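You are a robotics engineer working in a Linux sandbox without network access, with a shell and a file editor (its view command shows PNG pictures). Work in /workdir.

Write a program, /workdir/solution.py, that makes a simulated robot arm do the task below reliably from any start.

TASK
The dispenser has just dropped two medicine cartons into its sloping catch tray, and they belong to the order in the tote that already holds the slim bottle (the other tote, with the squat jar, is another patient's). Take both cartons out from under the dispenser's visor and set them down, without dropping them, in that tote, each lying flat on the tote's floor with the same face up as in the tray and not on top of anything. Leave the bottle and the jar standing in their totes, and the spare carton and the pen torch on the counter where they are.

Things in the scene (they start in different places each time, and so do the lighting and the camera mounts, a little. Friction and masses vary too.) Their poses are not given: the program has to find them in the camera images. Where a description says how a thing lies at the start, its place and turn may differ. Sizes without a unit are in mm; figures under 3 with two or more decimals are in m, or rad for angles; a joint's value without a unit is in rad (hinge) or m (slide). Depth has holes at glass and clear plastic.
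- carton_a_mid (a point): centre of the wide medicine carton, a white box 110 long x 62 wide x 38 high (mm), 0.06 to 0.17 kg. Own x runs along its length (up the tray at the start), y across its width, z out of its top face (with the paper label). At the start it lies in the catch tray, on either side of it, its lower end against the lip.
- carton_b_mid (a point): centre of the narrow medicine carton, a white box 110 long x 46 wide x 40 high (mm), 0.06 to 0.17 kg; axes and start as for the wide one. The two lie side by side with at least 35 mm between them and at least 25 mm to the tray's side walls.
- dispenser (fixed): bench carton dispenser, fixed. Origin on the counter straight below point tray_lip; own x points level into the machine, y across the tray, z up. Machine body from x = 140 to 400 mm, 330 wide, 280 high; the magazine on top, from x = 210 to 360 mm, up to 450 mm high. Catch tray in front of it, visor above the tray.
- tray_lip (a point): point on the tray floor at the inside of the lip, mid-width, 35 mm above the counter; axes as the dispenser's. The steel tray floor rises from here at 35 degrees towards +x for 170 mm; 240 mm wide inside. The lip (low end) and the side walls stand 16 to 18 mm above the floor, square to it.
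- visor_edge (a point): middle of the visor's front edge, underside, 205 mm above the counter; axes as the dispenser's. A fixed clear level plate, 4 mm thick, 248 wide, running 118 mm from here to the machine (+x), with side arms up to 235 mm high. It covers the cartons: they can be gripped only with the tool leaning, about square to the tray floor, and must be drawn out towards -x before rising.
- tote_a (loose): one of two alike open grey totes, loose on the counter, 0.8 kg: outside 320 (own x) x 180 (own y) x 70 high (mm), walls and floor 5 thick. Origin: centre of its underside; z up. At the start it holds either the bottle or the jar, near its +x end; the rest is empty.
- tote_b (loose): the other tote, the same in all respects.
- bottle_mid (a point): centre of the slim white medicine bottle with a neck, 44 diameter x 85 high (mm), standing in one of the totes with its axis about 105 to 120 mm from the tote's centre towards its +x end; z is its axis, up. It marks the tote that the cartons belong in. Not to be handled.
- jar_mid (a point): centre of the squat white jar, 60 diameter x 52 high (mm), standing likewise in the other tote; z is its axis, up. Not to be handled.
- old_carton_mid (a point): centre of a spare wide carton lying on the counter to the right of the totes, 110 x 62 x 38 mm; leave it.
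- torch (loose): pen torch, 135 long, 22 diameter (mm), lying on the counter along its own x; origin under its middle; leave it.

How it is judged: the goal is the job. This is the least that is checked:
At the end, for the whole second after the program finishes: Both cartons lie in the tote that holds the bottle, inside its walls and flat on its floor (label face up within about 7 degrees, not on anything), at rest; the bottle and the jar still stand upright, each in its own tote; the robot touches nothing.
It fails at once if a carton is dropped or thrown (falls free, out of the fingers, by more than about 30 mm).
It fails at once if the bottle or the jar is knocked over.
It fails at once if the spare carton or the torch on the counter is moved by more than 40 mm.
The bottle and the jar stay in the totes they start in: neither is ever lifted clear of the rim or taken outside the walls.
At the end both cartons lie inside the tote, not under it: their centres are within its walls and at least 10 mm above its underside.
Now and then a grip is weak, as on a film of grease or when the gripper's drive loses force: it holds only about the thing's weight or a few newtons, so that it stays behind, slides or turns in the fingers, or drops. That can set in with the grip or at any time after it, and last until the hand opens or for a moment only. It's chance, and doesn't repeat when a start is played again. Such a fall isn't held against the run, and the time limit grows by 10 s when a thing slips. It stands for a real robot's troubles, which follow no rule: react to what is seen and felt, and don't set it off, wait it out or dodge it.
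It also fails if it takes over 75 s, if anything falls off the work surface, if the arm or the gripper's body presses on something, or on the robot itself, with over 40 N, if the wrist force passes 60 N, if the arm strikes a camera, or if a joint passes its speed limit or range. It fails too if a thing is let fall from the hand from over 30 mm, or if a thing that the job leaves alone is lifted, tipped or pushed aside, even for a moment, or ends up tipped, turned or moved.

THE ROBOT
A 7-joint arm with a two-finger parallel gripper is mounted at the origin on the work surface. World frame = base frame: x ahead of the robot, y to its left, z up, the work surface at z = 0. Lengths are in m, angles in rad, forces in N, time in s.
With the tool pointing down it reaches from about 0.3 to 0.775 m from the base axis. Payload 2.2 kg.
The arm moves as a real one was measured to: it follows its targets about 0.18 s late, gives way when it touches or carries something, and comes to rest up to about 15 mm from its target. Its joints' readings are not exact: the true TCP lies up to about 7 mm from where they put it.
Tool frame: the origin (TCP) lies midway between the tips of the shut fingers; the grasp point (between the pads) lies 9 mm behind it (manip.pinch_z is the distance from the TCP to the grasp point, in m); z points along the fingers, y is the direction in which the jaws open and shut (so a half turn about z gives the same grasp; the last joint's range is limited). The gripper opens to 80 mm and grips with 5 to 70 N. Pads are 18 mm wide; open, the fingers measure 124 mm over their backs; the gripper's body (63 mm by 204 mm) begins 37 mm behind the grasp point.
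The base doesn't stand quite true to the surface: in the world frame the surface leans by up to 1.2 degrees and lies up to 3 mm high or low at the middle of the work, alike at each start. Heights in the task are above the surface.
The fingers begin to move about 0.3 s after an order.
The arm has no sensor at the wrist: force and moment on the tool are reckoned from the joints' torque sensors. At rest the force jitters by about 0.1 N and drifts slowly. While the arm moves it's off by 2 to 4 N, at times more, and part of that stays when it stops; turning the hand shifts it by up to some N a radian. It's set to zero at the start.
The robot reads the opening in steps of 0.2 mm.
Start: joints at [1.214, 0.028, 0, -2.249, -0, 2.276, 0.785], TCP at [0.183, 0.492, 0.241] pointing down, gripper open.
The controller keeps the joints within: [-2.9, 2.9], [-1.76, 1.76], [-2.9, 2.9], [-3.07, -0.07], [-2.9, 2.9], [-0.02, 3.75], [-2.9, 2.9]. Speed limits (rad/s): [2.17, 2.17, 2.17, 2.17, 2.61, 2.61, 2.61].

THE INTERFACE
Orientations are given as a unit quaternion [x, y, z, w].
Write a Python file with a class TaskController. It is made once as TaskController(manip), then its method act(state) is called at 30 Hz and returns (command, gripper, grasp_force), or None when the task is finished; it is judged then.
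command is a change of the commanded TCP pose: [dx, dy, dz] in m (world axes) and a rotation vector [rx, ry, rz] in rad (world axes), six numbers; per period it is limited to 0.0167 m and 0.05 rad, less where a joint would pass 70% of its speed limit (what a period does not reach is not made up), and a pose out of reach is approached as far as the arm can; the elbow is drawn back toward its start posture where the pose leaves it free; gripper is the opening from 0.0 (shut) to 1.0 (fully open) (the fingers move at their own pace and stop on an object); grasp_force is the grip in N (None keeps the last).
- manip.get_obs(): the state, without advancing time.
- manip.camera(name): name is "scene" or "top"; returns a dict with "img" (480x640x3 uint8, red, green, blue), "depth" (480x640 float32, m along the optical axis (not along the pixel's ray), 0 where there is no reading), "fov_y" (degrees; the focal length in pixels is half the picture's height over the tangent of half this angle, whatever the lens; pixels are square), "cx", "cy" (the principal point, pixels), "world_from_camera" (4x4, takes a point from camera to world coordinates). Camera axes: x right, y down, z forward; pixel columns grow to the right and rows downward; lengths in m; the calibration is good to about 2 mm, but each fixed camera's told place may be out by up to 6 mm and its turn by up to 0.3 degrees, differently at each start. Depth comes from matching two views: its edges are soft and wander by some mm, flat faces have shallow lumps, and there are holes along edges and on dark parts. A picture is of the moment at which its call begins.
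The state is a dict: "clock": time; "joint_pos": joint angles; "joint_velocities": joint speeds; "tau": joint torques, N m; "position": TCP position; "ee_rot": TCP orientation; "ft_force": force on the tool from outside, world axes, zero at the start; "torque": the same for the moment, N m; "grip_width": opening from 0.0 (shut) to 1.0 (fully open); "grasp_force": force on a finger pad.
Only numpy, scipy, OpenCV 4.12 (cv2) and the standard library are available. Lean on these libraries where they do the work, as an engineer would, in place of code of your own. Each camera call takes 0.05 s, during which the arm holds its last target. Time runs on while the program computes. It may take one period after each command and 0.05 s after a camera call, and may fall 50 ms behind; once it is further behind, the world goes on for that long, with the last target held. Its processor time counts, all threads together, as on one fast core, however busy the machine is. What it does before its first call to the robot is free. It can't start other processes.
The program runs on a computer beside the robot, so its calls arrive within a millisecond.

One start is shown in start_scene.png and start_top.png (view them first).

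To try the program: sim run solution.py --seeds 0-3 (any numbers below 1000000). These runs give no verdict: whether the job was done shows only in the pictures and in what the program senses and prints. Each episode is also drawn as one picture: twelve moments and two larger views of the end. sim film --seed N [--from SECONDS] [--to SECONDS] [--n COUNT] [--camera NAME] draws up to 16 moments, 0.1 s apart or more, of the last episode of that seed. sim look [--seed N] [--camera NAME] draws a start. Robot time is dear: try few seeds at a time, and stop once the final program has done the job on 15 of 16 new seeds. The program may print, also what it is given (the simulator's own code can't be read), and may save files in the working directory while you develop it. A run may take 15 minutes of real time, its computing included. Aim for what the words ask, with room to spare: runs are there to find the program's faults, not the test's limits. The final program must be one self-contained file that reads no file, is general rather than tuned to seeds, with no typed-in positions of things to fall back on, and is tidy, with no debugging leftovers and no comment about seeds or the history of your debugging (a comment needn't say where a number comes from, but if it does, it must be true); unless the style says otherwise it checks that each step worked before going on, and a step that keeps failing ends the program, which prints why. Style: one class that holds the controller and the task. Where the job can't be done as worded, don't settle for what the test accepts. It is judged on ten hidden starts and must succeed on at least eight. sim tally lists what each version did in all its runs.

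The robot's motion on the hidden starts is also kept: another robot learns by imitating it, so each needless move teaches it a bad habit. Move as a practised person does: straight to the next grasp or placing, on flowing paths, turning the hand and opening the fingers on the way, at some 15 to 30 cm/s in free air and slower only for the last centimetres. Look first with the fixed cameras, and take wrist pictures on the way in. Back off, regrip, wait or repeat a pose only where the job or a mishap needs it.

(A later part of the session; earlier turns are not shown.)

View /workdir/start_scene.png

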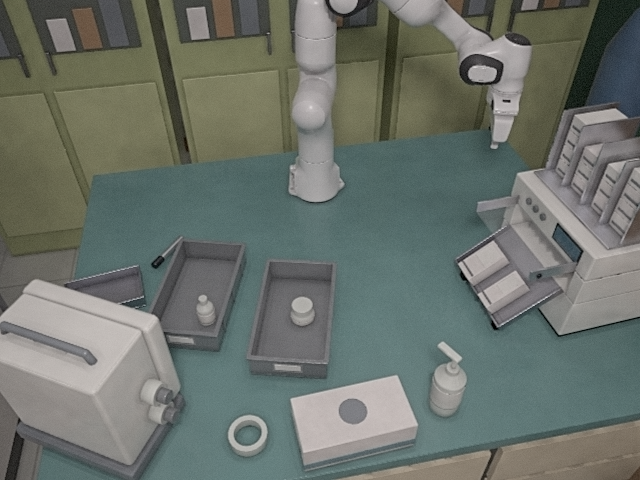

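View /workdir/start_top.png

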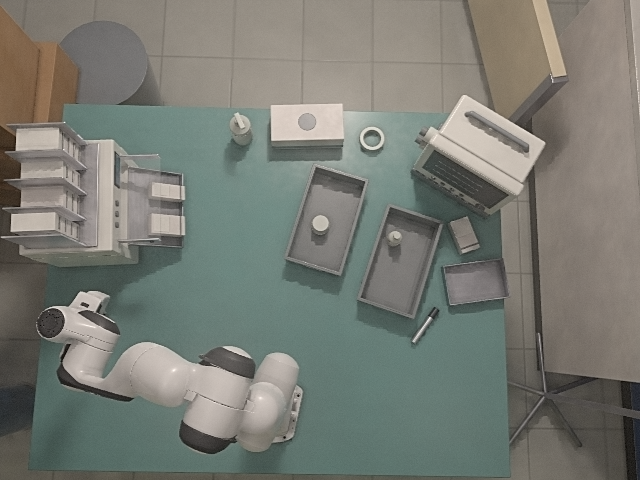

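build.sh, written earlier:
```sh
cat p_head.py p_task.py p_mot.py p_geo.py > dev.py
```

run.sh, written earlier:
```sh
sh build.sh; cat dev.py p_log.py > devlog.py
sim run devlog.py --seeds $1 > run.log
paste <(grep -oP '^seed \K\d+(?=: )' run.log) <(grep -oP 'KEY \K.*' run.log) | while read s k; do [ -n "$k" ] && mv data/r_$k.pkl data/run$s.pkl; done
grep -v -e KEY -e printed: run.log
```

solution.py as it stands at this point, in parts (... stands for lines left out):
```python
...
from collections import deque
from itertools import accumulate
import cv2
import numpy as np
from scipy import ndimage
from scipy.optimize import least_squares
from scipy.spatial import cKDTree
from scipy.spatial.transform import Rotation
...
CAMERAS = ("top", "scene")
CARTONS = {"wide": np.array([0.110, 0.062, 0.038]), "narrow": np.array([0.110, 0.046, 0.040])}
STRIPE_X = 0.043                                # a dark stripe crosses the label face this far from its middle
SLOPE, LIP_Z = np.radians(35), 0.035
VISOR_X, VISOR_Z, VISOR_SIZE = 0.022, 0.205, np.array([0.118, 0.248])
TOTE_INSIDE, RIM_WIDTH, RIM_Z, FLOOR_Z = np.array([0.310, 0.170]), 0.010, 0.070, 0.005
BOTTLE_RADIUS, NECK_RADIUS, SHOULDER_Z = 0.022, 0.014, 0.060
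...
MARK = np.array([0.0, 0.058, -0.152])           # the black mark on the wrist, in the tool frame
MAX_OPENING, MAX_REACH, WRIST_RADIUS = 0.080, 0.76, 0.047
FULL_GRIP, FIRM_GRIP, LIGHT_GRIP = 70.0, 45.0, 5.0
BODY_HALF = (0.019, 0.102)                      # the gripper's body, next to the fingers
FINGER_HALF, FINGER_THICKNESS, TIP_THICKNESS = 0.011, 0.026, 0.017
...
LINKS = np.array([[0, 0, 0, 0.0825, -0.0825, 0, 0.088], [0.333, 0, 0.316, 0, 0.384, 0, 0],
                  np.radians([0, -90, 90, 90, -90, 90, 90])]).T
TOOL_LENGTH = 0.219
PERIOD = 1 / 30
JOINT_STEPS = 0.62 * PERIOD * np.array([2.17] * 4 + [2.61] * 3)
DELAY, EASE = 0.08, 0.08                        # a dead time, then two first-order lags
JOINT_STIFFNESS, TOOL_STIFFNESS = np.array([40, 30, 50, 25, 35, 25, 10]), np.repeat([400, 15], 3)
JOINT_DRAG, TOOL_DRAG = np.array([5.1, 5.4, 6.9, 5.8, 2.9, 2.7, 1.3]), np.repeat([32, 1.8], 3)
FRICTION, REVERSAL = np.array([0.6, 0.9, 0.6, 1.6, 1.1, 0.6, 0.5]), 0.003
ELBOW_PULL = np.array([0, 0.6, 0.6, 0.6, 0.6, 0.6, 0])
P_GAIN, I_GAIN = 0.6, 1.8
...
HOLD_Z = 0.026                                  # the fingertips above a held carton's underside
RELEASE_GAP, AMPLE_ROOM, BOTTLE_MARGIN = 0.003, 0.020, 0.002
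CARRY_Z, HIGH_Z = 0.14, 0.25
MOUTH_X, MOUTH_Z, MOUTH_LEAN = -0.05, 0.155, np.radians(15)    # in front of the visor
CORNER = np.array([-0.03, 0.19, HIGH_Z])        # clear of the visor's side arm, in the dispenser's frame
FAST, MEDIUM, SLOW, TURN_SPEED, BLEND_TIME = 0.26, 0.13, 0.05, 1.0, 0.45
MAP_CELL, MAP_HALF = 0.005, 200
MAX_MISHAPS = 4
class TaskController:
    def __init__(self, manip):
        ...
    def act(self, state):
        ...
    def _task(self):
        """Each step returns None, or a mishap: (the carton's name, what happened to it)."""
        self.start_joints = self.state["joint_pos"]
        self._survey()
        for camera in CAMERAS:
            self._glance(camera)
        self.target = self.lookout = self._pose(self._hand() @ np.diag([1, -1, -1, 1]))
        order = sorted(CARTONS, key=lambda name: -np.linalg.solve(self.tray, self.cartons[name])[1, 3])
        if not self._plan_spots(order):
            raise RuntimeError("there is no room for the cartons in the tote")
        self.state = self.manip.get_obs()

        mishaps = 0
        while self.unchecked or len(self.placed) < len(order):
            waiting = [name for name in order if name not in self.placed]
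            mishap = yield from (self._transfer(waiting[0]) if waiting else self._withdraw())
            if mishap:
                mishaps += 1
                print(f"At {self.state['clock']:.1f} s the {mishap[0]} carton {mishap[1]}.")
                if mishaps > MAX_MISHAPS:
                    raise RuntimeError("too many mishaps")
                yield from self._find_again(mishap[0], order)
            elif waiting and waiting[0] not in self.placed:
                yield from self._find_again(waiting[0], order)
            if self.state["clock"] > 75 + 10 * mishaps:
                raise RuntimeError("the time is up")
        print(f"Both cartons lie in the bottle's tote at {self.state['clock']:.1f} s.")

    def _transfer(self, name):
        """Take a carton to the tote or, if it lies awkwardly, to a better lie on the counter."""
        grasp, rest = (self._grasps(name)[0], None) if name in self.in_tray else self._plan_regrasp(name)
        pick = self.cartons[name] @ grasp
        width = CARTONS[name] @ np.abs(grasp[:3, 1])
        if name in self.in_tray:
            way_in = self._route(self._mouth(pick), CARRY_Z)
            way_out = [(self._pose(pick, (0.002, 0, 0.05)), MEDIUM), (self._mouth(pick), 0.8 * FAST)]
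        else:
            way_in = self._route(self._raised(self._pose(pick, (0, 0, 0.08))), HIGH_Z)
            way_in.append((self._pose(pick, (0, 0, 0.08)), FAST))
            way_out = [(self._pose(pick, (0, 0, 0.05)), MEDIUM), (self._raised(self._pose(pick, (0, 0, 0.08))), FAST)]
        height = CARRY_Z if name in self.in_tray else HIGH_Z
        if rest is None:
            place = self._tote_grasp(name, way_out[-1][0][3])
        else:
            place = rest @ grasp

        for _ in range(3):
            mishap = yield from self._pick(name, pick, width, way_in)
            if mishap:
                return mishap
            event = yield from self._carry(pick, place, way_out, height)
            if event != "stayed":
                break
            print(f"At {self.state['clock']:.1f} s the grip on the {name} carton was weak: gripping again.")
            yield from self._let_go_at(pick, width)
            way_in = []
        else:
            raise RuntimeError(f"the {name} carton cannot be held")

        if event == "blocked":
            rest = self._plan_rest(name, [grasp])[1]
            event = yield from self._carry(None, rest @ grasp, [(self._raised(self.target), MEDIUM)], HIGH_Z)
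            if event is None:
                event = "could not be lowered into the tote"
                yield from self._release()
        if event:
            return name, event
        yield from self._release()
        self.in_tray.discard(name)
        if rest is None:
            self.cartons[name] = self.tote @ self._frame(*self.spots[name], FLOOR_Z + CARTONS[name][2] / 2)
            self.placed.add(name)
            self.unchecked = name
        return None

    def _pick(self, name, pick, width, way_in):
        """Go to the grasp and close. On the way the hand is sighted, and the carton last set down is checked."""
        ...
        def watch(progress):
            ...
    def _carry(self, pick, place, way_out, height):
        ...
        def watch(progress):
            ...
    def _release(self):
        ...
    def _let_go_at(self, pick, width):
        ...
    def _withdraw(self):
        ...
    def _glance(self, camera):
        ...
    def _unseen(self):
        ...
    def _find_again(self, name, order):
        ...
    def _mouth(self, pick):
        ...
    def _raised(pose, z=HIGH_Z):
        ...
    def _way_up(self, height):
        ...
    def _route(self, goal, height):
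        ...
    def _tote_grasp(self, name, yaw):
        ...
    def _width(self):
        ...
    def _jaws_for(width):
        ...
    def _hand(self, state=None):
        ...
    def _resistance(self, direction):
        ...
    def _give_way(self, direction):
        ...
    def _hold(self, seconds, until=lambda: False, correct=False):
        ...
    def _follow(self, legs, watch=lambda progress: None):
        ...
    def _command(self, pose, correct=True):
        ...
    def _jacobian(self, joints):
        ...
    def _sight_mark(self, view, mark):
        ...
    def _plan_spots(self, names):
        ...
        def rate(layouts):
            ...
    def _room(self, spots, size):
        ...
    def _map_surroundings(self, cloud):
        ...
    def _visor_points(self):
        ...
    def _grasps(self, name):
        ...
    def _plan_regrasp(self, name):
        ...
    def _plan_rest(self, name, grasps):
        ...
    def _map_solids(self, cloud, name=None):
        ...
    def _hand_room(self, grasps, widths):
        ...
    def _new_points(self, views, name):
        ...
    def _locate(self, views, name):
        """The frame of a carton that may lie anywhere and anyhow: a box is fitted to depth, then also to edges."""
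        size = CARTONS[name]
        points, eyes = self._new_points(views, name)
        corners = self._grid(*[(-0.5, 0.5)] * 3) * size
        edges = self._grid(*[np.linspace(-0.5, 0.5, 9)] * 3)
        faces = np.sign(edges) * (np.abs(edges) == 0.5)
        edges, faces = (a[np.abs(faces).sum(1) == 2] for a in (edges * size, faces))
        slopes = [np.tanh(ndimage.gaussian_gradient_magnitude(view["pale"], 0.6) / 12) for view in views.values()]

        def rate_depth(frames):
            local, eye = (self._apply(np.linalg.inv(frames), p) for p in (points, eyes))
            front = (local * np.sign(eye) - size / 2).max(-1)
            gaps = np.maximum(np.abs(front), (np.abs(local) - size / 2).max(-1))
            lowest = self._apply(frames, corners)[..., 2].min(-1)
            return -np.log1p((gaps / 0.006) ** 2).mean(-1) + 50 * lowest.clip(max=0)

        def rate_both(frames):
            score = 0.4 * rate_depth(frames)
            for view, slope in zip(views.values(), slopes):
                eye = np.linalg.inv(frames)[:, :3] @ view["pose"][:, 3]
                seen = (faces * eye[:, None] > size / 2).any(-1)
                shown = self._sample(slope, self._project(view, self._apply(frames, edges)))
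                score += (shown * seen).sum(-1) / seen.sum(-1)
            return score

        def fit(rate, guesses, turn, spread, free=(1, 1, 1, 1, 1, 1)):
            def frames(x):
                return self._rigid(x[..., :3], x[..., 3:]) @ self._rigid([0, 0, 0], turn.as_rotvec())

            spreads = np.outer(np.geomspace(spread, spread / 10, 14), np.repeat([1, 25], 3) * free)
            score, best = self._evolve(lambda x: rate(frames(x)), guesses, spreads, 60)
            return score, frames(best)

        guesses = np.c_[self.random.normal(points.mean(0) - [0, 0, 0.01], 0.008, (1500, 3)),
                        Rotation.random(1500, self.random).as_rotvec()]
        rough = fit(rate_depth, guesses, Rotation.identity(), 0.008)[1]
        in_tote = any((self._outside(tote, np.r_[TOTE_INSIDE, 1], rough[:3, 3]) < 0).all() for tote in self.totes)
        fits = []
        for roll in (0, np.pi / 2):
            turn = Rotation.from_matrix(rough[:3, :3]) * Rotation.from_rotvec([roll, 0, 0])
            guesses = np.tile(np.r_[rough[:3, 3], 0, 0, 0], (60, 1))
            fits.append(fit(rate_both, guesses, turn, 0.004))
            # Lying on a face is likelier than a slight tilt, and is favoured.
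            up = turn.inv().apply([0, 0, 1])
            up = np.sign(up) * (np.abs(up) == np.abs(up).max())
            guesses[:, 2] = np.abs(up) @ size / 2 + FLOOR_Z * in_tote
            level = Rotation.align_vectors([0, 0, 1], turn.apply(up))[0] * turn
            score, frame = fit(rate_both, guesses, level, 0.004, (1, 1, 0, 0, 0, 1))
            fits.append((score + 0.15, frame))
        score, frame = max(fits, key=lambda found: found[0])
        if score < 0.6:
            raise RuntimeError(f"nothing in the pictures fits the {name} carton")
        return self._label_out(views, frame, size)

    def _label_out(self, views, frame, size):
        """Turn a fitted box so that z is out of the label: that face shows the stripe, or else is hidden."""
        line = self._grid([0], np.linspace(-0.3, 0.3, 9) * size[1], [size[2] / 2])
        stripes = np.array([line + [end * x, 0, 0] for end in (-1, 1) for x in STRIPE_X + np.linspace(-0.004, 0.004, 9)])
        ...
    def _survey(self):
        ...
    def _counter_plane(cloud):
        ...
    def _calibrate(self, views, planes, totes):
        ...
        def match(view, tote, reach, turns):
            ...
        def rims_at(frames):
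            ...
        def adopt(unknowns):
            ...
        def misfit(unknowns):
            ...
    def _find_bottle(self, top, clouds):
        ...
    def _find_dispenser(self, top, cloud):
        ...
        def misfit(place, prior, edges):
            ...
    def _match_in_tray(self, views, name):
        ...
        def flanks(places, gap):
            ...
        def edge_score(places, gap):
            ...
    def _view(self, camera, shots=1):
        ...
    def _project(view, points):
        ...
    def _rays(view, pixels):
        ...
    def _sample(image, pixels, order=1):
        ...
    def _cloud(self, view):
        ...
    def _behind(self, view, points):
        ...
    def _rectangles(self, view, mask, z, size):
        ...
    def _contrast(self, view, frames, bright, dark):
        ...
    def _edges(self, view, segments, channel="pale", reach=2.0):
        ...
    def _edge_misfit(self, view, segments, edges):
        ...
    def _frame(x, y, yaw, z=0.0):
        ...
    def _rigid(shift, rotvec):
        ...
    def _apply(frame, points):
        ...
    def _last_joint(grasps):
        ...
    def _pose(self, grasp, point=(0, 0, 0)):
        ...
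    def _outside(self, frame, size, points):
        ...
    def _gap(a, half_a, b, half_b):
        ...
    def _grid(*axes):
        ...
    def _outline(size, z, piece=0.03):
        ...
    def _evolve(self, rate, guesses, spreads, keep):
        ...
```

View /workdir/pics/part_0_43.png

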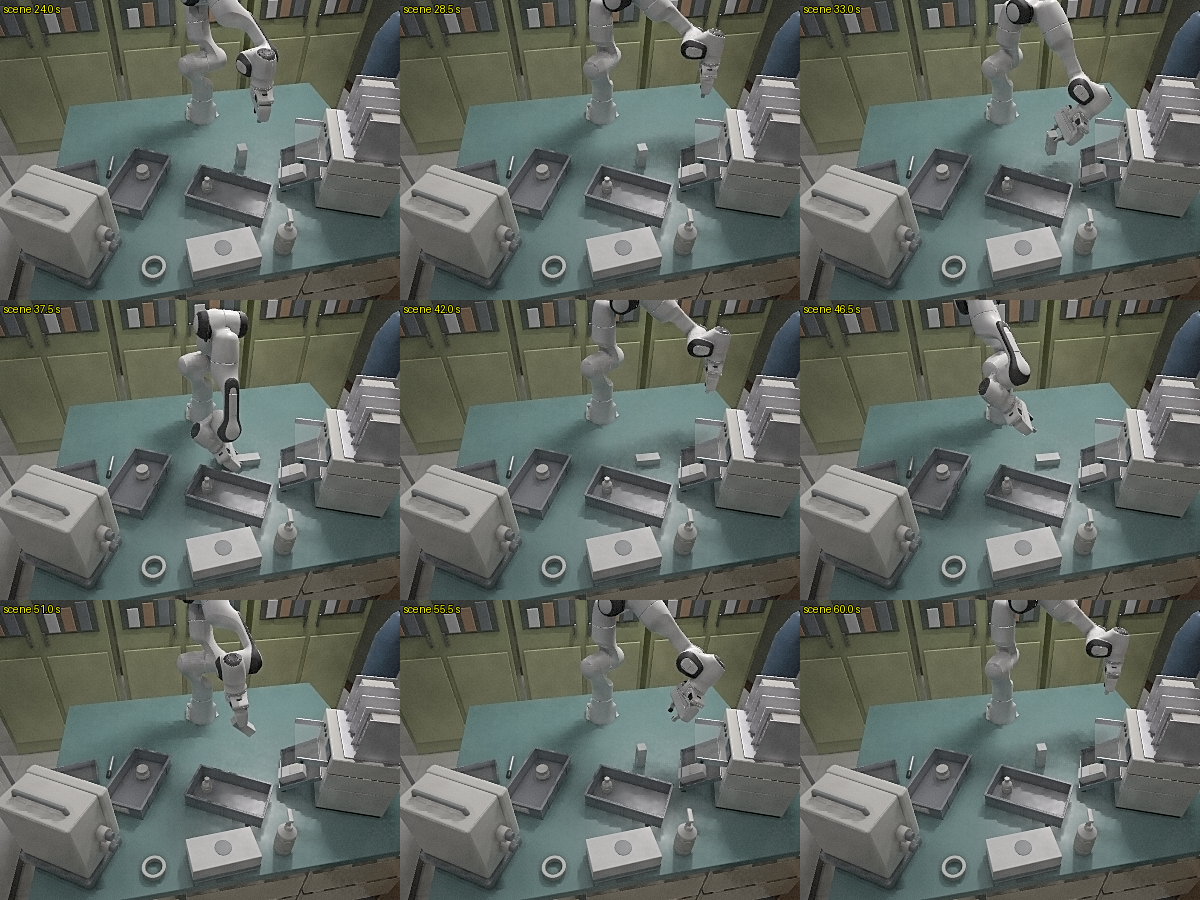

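```bash
cd /workdir && sed -n 752,848p src.py; cat acc2.py; cat t5.py
```

```text
        """Calibrate the cameras and find the totes, the bottle, the dispenser and the cartons."""
        views = self.first_views = {camera: self._view(camera, 2) for camera in CAMERAS}
        top = views["top"]
        clouds = {camera: self._cloud(view) for camera, view in views.items()}
        planes = {camera: self._counter_plane(cloud) for camera, cloud in clouds.items()}
        height = clouds["top"] @ [-planes["top"][0], -planes["top"][1], 1] - planes["top"][2]
        height = cv2.medianBlur(np.nan_to_num(height, nan=RIM_Z).astype(np.float32), 3)
        floors = cv2.morphologyEx((height < 0.022).astype(np.uint8), cv2.MORPH_OPEN, np.ones((5, 5)))
        totes = self._rectangles(top, floors, RIM_Z, TOTE_INSIDE - 0.01)[:2]
        if len(totes) < 2:
            raise RuntimeError("the two totes were not found")
        self.totes = self._calibrate(views, planes, totes)

        for camera, view in views.items():
            eye = view["pose"][2, 3]
            self.depth_scales[camera] = eye / (eye - self._counter_plane(self._cloud(view)) @ [0.45, 0, 1])
            view["depth"] *= self.depth_scales[camera]
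            clouds[camera] = self._cloud(view)
        self._find_bottle(top, clouds)
        self._find_dispenser(top, clouds["top"])
        self._map_surroundings(clouds["top"])
        self._map_solids(clouds["top"])

        wide, narrow = (self._match_in_tray(views, name) for name in CARTONS)
        best = max(zip(wide, narrow[::-1]), key=lambda pair: pair[0][0] + pair[1][0])
        self.dbg3 = [w[0] for w in wide + narrow] #DBG
        if min(score for score, _ in best) < 0.45:
            raise RuntimeError("the two cartons were not found in the tray")
        self.cartons = {name: frame for name, (_, frame) in zip(CARTONS, best)}

    @staticmethod
    def _counter_plane(cloud):
        """[a, b, c] of z = a x + b y + c, fitted to the bare counter within reach."""
        points = cloud[::3, ::3].reshape(-1, 3)
        points = points[(np.abs(points - [0.45, 0, 0]) < [0.4, 0.55, 0.035]).all(1)]
        for _ in range(5):
            terms = np.c_[points[:, :2], np.ones(len(points))]
            plane = np.linalg.lstsq(terms, points[:, 2], rcond=None)[0]
            misfit = points[:, 2] - terms @ plane
            points = points[np.abs(misfit) < 2.2 * misfit.std()]
        return plane

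    def _calibrate(self, views, planes, totes):
        """Fit the counter, both cameras and both totes to the rims; returns the totes' frames."""
        rim = np.r_[self._outline(TOTE_INSIDE + 2 * RIM_WIDTH, RIM_Z)[0], self._outline(TOTE_INSIDE, RIM_Z)[0][:, ::-1]]
        crest, outward = self._outline(TOTE_INSIDE + RIM_WIDTH, RIM_Z)
        crest, outward = np.tile(crest.mean(1), (2, 1)), np.r_[outward, -outward]

        def match(view, tote, reach, turns):
            steps = np.linspace(-reach, reach, round(reach / 0.00125) + 1)
            places = tote + self._grid(steps, steps, turns)
            return places[self._contrast(view, self._frame(*places.T), crest, crest + 0.009 * outward).argmax()]

        def rims_at(frames):
            return self._apply(frames, rim.reshape(-1, 3)).reshape(-1, 2, 3)

        totes = np.array([match(views["top"], tote, 0.0125, np.radians(np.arange(-4, 5))) for tote in totes])
        seen = {"top": totes, "scene": np.array([match(views["scene"], tote, 0.04, [0]) for tote in totes])}
        edges = {camera: self._edges(view, rims_at(self._frame(*seen[camera].T))) for camera, view in views.items()}
        told = {camera: view["pose"] for camera, view in views.items()}
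        middle = totes.mean(0) * [1, 1, 0]
        # How far each unknown may be out: two cameras' poses, the counter's height and lean, two totes.
        spread = np.r_[np.tile([0.003] * 3 + [0.0025] * 3, 2), 0.003, 0.02, 0.02, [0.03] * 6]

        def adopt(unknowns):
            """Sets the counter's and the views' poses, and returns the totes' frames."""
            x = unknowns * spread
            self.counter = self._rigid(middle + [0, 0, x[12]], [*x[13:15], 0]) @ self._rigid(-middle, [0, 0, 0])
            for camera, error in zip(CAMERAS, x[:12].reshape(2, 6)):
                views[camera]["pose"] = np.linalg.solve(self.counter, told[camera] @ self._rigid(error[:3], error[3:]))
            return self._frame(*(totes + x[15:].reshape(2, 3)).T)

        def misfit(unknowns):
            rims, parts = rims_at(adopt(unknowns)), [unknowns]
            for camera, view in views.items():
                up = view["pose"][:3, :3] @ told[camera][:3, :3].T @ [-planes[camera][0], -planes[camera][1], 1]
                parts += [np.arcsinh(self._edge_misfit(view, rims, edges[camera])), up[:2] / 0.002]
            return np.concatenate(parts)

        unknowns = np.zeros(len(spread))
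        for _ in range(2):
            unknowns = least_squares(misfit, unknowns, max_nfev=10).x
            frames = adopt(unknowns)
            edges = {camera: self._edges(view, rims_at(frames), reach=1.5) for camera, view in views.items()}
        for camera, view in views.items():
            if np.sum(np.abs(self._edge_misfit(view, rims_at(frames), edges[camera])) < 2) < 0.6 * len(rim):
                raise RuntimeError(f"the totes' rims do not fit in the {camera} camera")
            self.camera_poses[camera] = view["pose"]
        return frames

    def _find_bottle(self, top, clouds):
        """Choose the tote with the taller thing in it, and find where that thing stands."""
        contents = []
        for tote in self.totes:
            inside = []
            for camera in CAMERAS:
                points = self._apply(np.linalg.inv(tote), clouds[camera][clouds[camera][..., 2] > 0.03])
exec(open('acc.py').read().split('for n in sys')[0])
for n in sys.argv[1:]:
    d=pickle.load(open(f'data/run{n}.pkl','rb')); c=restore(d); c.manip=M(d['end']); v=c._view('scene'); L=d['log']
    rel=[i for i in range(1,len(L)) if L[i]['phase'][0]=='open' and L[i-1]['phase'][0]!='open']
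    for name,size in CARTONS.items():
        seg,out=c._outline(size,size[2]/2,.008); base=c.tote@c._frame(*d['spots'][name],.005+size[2]/2)
        def rate(x):
            a,b=(c._sample(v['pale'],c._project(v,c._apply(base@c._frame(*x.T),seg.mean(1)+k*out))) for k in(-.002,.002)); return np.tanh((a-b)/40).mean(-1)
        sc,x=c._evolve(rate,np.zeros((50,3)),np.outer(np.geomspace(.004,.0003,15),[1,1,10]),50); f=base@c._frame(*x)
        i=min(rel,key=lambda i:np.linalg.norm(L[i]['hand'][:3,3]-f[:3,3])); H=L[i+8]['hand']; e=f[:3,3]-H[:3,3]
        print(n,name,'%.2f'%sc,'total',(f-base)[:2,3]*1e3,'vs hand: world',e[:2]*1e3,'tool',(e@H[:3,:2])*1e3,'sighted',(L[i]['offset']-L[i-70]['offset'])*1e3,'r %.2f'%np.linalg.norm(f[:2,3]),'yaw %.1f'%L[i]['target'][3])
import pickle,time,sys
exec(open('dev.py').read())
np.set_printoptions(precision=2,suppress=True,linewidth=200)
def show(c,views,f,size,col=(0,0,255)):
    out=[]
    for n,v in views.items():
        u=c._project(v,f[:3,3]); im=cv2.resize(cv2.getRectSubPix(v['grey'],(81,81),tuple(u)),None,fx=4,fy=4,interpolation=cv2.INTER_CUBIC); im=cv2.cvtColor(im.clip(0,255).astype(np.uint8),cv2.COLOR_GRAY2BGR)
        P=c._grid(*[(-.5,.5)]*3); U=((c._project(v,c._apply(f,P*size))-u+40.5)*4).astype(int)
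        for i in range(8):
            for j in range(i):
                if abs(P[i]-P[j]).sum()==1: cv2.line(im,tuple(U[i]),tuple(U[j]),(0,255,0) if P[i,2]+P[j,2]==1 else col,1)
        out.append(im)
    return np.hstack(out)
def restore(d):
    c=TaskController(None)
    for k in('tote','totes','tray','dispenser','bottle','camera_poses','depth_scales','counter'): setattr(c,k,d[k])
    c.first_views=d.get('first_views') or d.get('first'); return c
if __name__=='__main__':
  ims=[]
  for n in sys.argv[1:]:
    d=pickle.load(open(f'data/run{n}.pkl','rb')); c=restore(d)
    if 'first' in d:
        name,_,views=d['looks'][1]; o=[k for k in CARTONS if k!=name][0]; c.cartons={k:f@c._frame(0,0,0,CARTONS[k][2]/2) for k,f in d['cartons'].items()}
        if any(l['phase'][0]=='open' for l in d['log']): c.cartons[o]=c.tote@c._frame(*d['spots'][o],.005+CARTONS[o][2]/2)
        looks=[(name,c.cartons,views)]
    else: looks=d['looks']
    for name,c.cartons,views in looks:
        t=time.time()
        try:
            f=c._locate(views,name); print(n,name,'%.2f'%(time.time()-t),np.array(c.dbg5),f[:3,3]*1e3,f[2,:3],[round(s,2) for s,_ in c._match_in_tray(views,name)]); ims.append(show(c,views,f,CARTONS[name])); cv2.putText(ims[-1],n,(5,25),0,.9,(0,255,255),2)
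            c.cartons[name]=f; c._map_solids(c._cloud(views['top']),name); t=time.time(); g,r=c._plan_regrasp(name); print('   ',c._pose(f@g),None if r is None else (c._pose(r@g),r[2,:3]),'%.2f'%(time.time()-t))
        except RuntimeError as e: print(n,e)
  while len(ims)%3: ims.append(0*ims[0])
  cv2.imwrite('pics/a.png',np.vstack([np.hstack(ims[i:i+3]) for i in range(0,len(ims),3)]))
```

```bash
cd /workdir && python - <<'E'
s=open('src.py').read()
def rep(a,b):
    global s
    assert s.count(a)==1,a
    s=s.replace(a,b)
rep("""            elif waiting and waiting[0] not in self.placed:
                yield from self._find_again(waiting[0], order)
""","""            elif waiting and waiting[0] not in self.placed and self.cartons[waiting[0]][2, 2] > 0.9:
                # Turned on the counter, the carton should now show its label.
                yield from self._find_again(waiting[0], order)
""")
rep("""            self.unchecked = name
        return None
""","""            self.unchecked = name
        else:
            self.cartons[name] = rest
        return None
""")
rep("""        score, frame = max(fits, key=lambda found: found[0])
        self.dbg5 = tuple(f[0] for f in fits) #DBG
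        if score < 0.6:
            raise RuntimeError(f"nothing in the pictures fits the {name} carton")
        return self._label_out(views, frame, size)

    def _label_out(self, views, frame, size):
        \"\"\"Turn a fitted box so that z is out of the label: that face shows the stripe, or else is hidden.\"\"\"
""","""        self.dbg5 = tuple(f[0] for f in fits) #DBG
        fits = [(score, *self._label_out(views, frame, size)) for score, frame in fits if score > 0.6]
        if not fits:
            raise RuntimeError(f"nothing in the pictures fits the {name} carton")
        return max(fits, key=lambda found: found[0] + 0.15 * found[1])[2]

    def _label_out(self, views, frame, size):
        \"\"\"Whether the label's stripe shows, and the box turned with z out of that face, or else of the more hidden.\"\"\"
""")
rep("""            self.dbg5 += (darkness, facing) #DBG
        return max(options, key=lambda option: option[0])[1]
""","""        (darkness, _), face = max(options, key=lambda option: option[0])
        self.dbg5 += (darkness,) #DBG
        return darkness > 0, face
""")
open('src.py','w').write(s)
E
cat > p_end.py <<'E'

_Base3 = TaskController
class TaskController(_Base3):
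    def _task(self):
        yield from super()._task()
        yield from self._follow(self._route(self.lookout, HIGH_Z))
        yield from self._hold(0.2)
        self.looks = [{c: {k: v for k, v in self._view(c, 4).items()} for c in CAMERAS}]
E
sh build.sh; OMP_NUM_THREADS=1 python t5.py 40 41 42 43 44 45 46 47 2>&1 | tail -30; sh run.sh 11,12,48,49 p_end.py | grep -v drawn
```

```text
Traceback (most recent call last):
  File "/workdir/t5.py", line 21, in <module>
    d=pickle.load(open(f'data/run{n}.pkl','rb')); c=restore(d)
_pickle.UnpicklingError: pickle data was truncated
seed 11: ran (27.59 s, 0.31 s of it while the program computed)
  peaks (forces smoothed over 0.04 s; joint_speed as a share of its limit): {'wrist_N': 8.54, 'joint_speed': 0.57}
    plan 5.7 [32. -5.]
    down touched -1.6
    check narrow top 0.87 0.0
    down touched -2.9
    check wide top 0.0 0.0
    check wide scene 0.93 0.02
    Both cartons lie in the bottle's tote at 21.3 s.
seed 12: ran (23.78 s, 0.27 s of it while the program computed)
  peaks (forces smoothed over 0.04 s; joint_speed as a share of its limit): {'wrist_N': 8.3, 'joint_speed': 0.48}
    plan 3.8 [39.  6.]
    down touched -1.7
    check narrow top 0.85 0.02
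    down touched -1.8
    check wide top 0.0 0.0
    check wide scene 1.0 0.0
    Both cartons lie in the bottle's tote at 18.0 s.
seed 48: ran (24.35 s, 0.25 s of it while the program computed)
  peaks (forces smoothed over 0.04 s; joint_speed as a share of its limit): {'wrist_N': 7.77, 'joint_speed': 0.52}
    plan 13.4 [-87.  -7.]
    sight 7.15 [-17.04226252 -12.41698984]
    down None -7.4
    check wide top 0.53 0.0
    down touched -0.6
    check narrow top 0.0 0.0
    check narrow scene 0.96 0.0
    Both cartons lie in the bottle's tote at 19.2 s.
seed 49: ran (26.27 s, 0.28 s of it while the program computed)
  peaks (forces smoothed over 0.04 s; joint_speed as a share of its limit): {'wrist_N': 11.53, 'joint_speed': 0.67}
    plan 9.3 [22.  8.]
    down touched -2.7
    check wide top 0.85 0.0
    down touched -1.6
    check narrow top 0.0 0.0
    check narrow scene 0.78 0.0
    Both cartons lie in the bottle's tote at 20.7 s.
4 run
```

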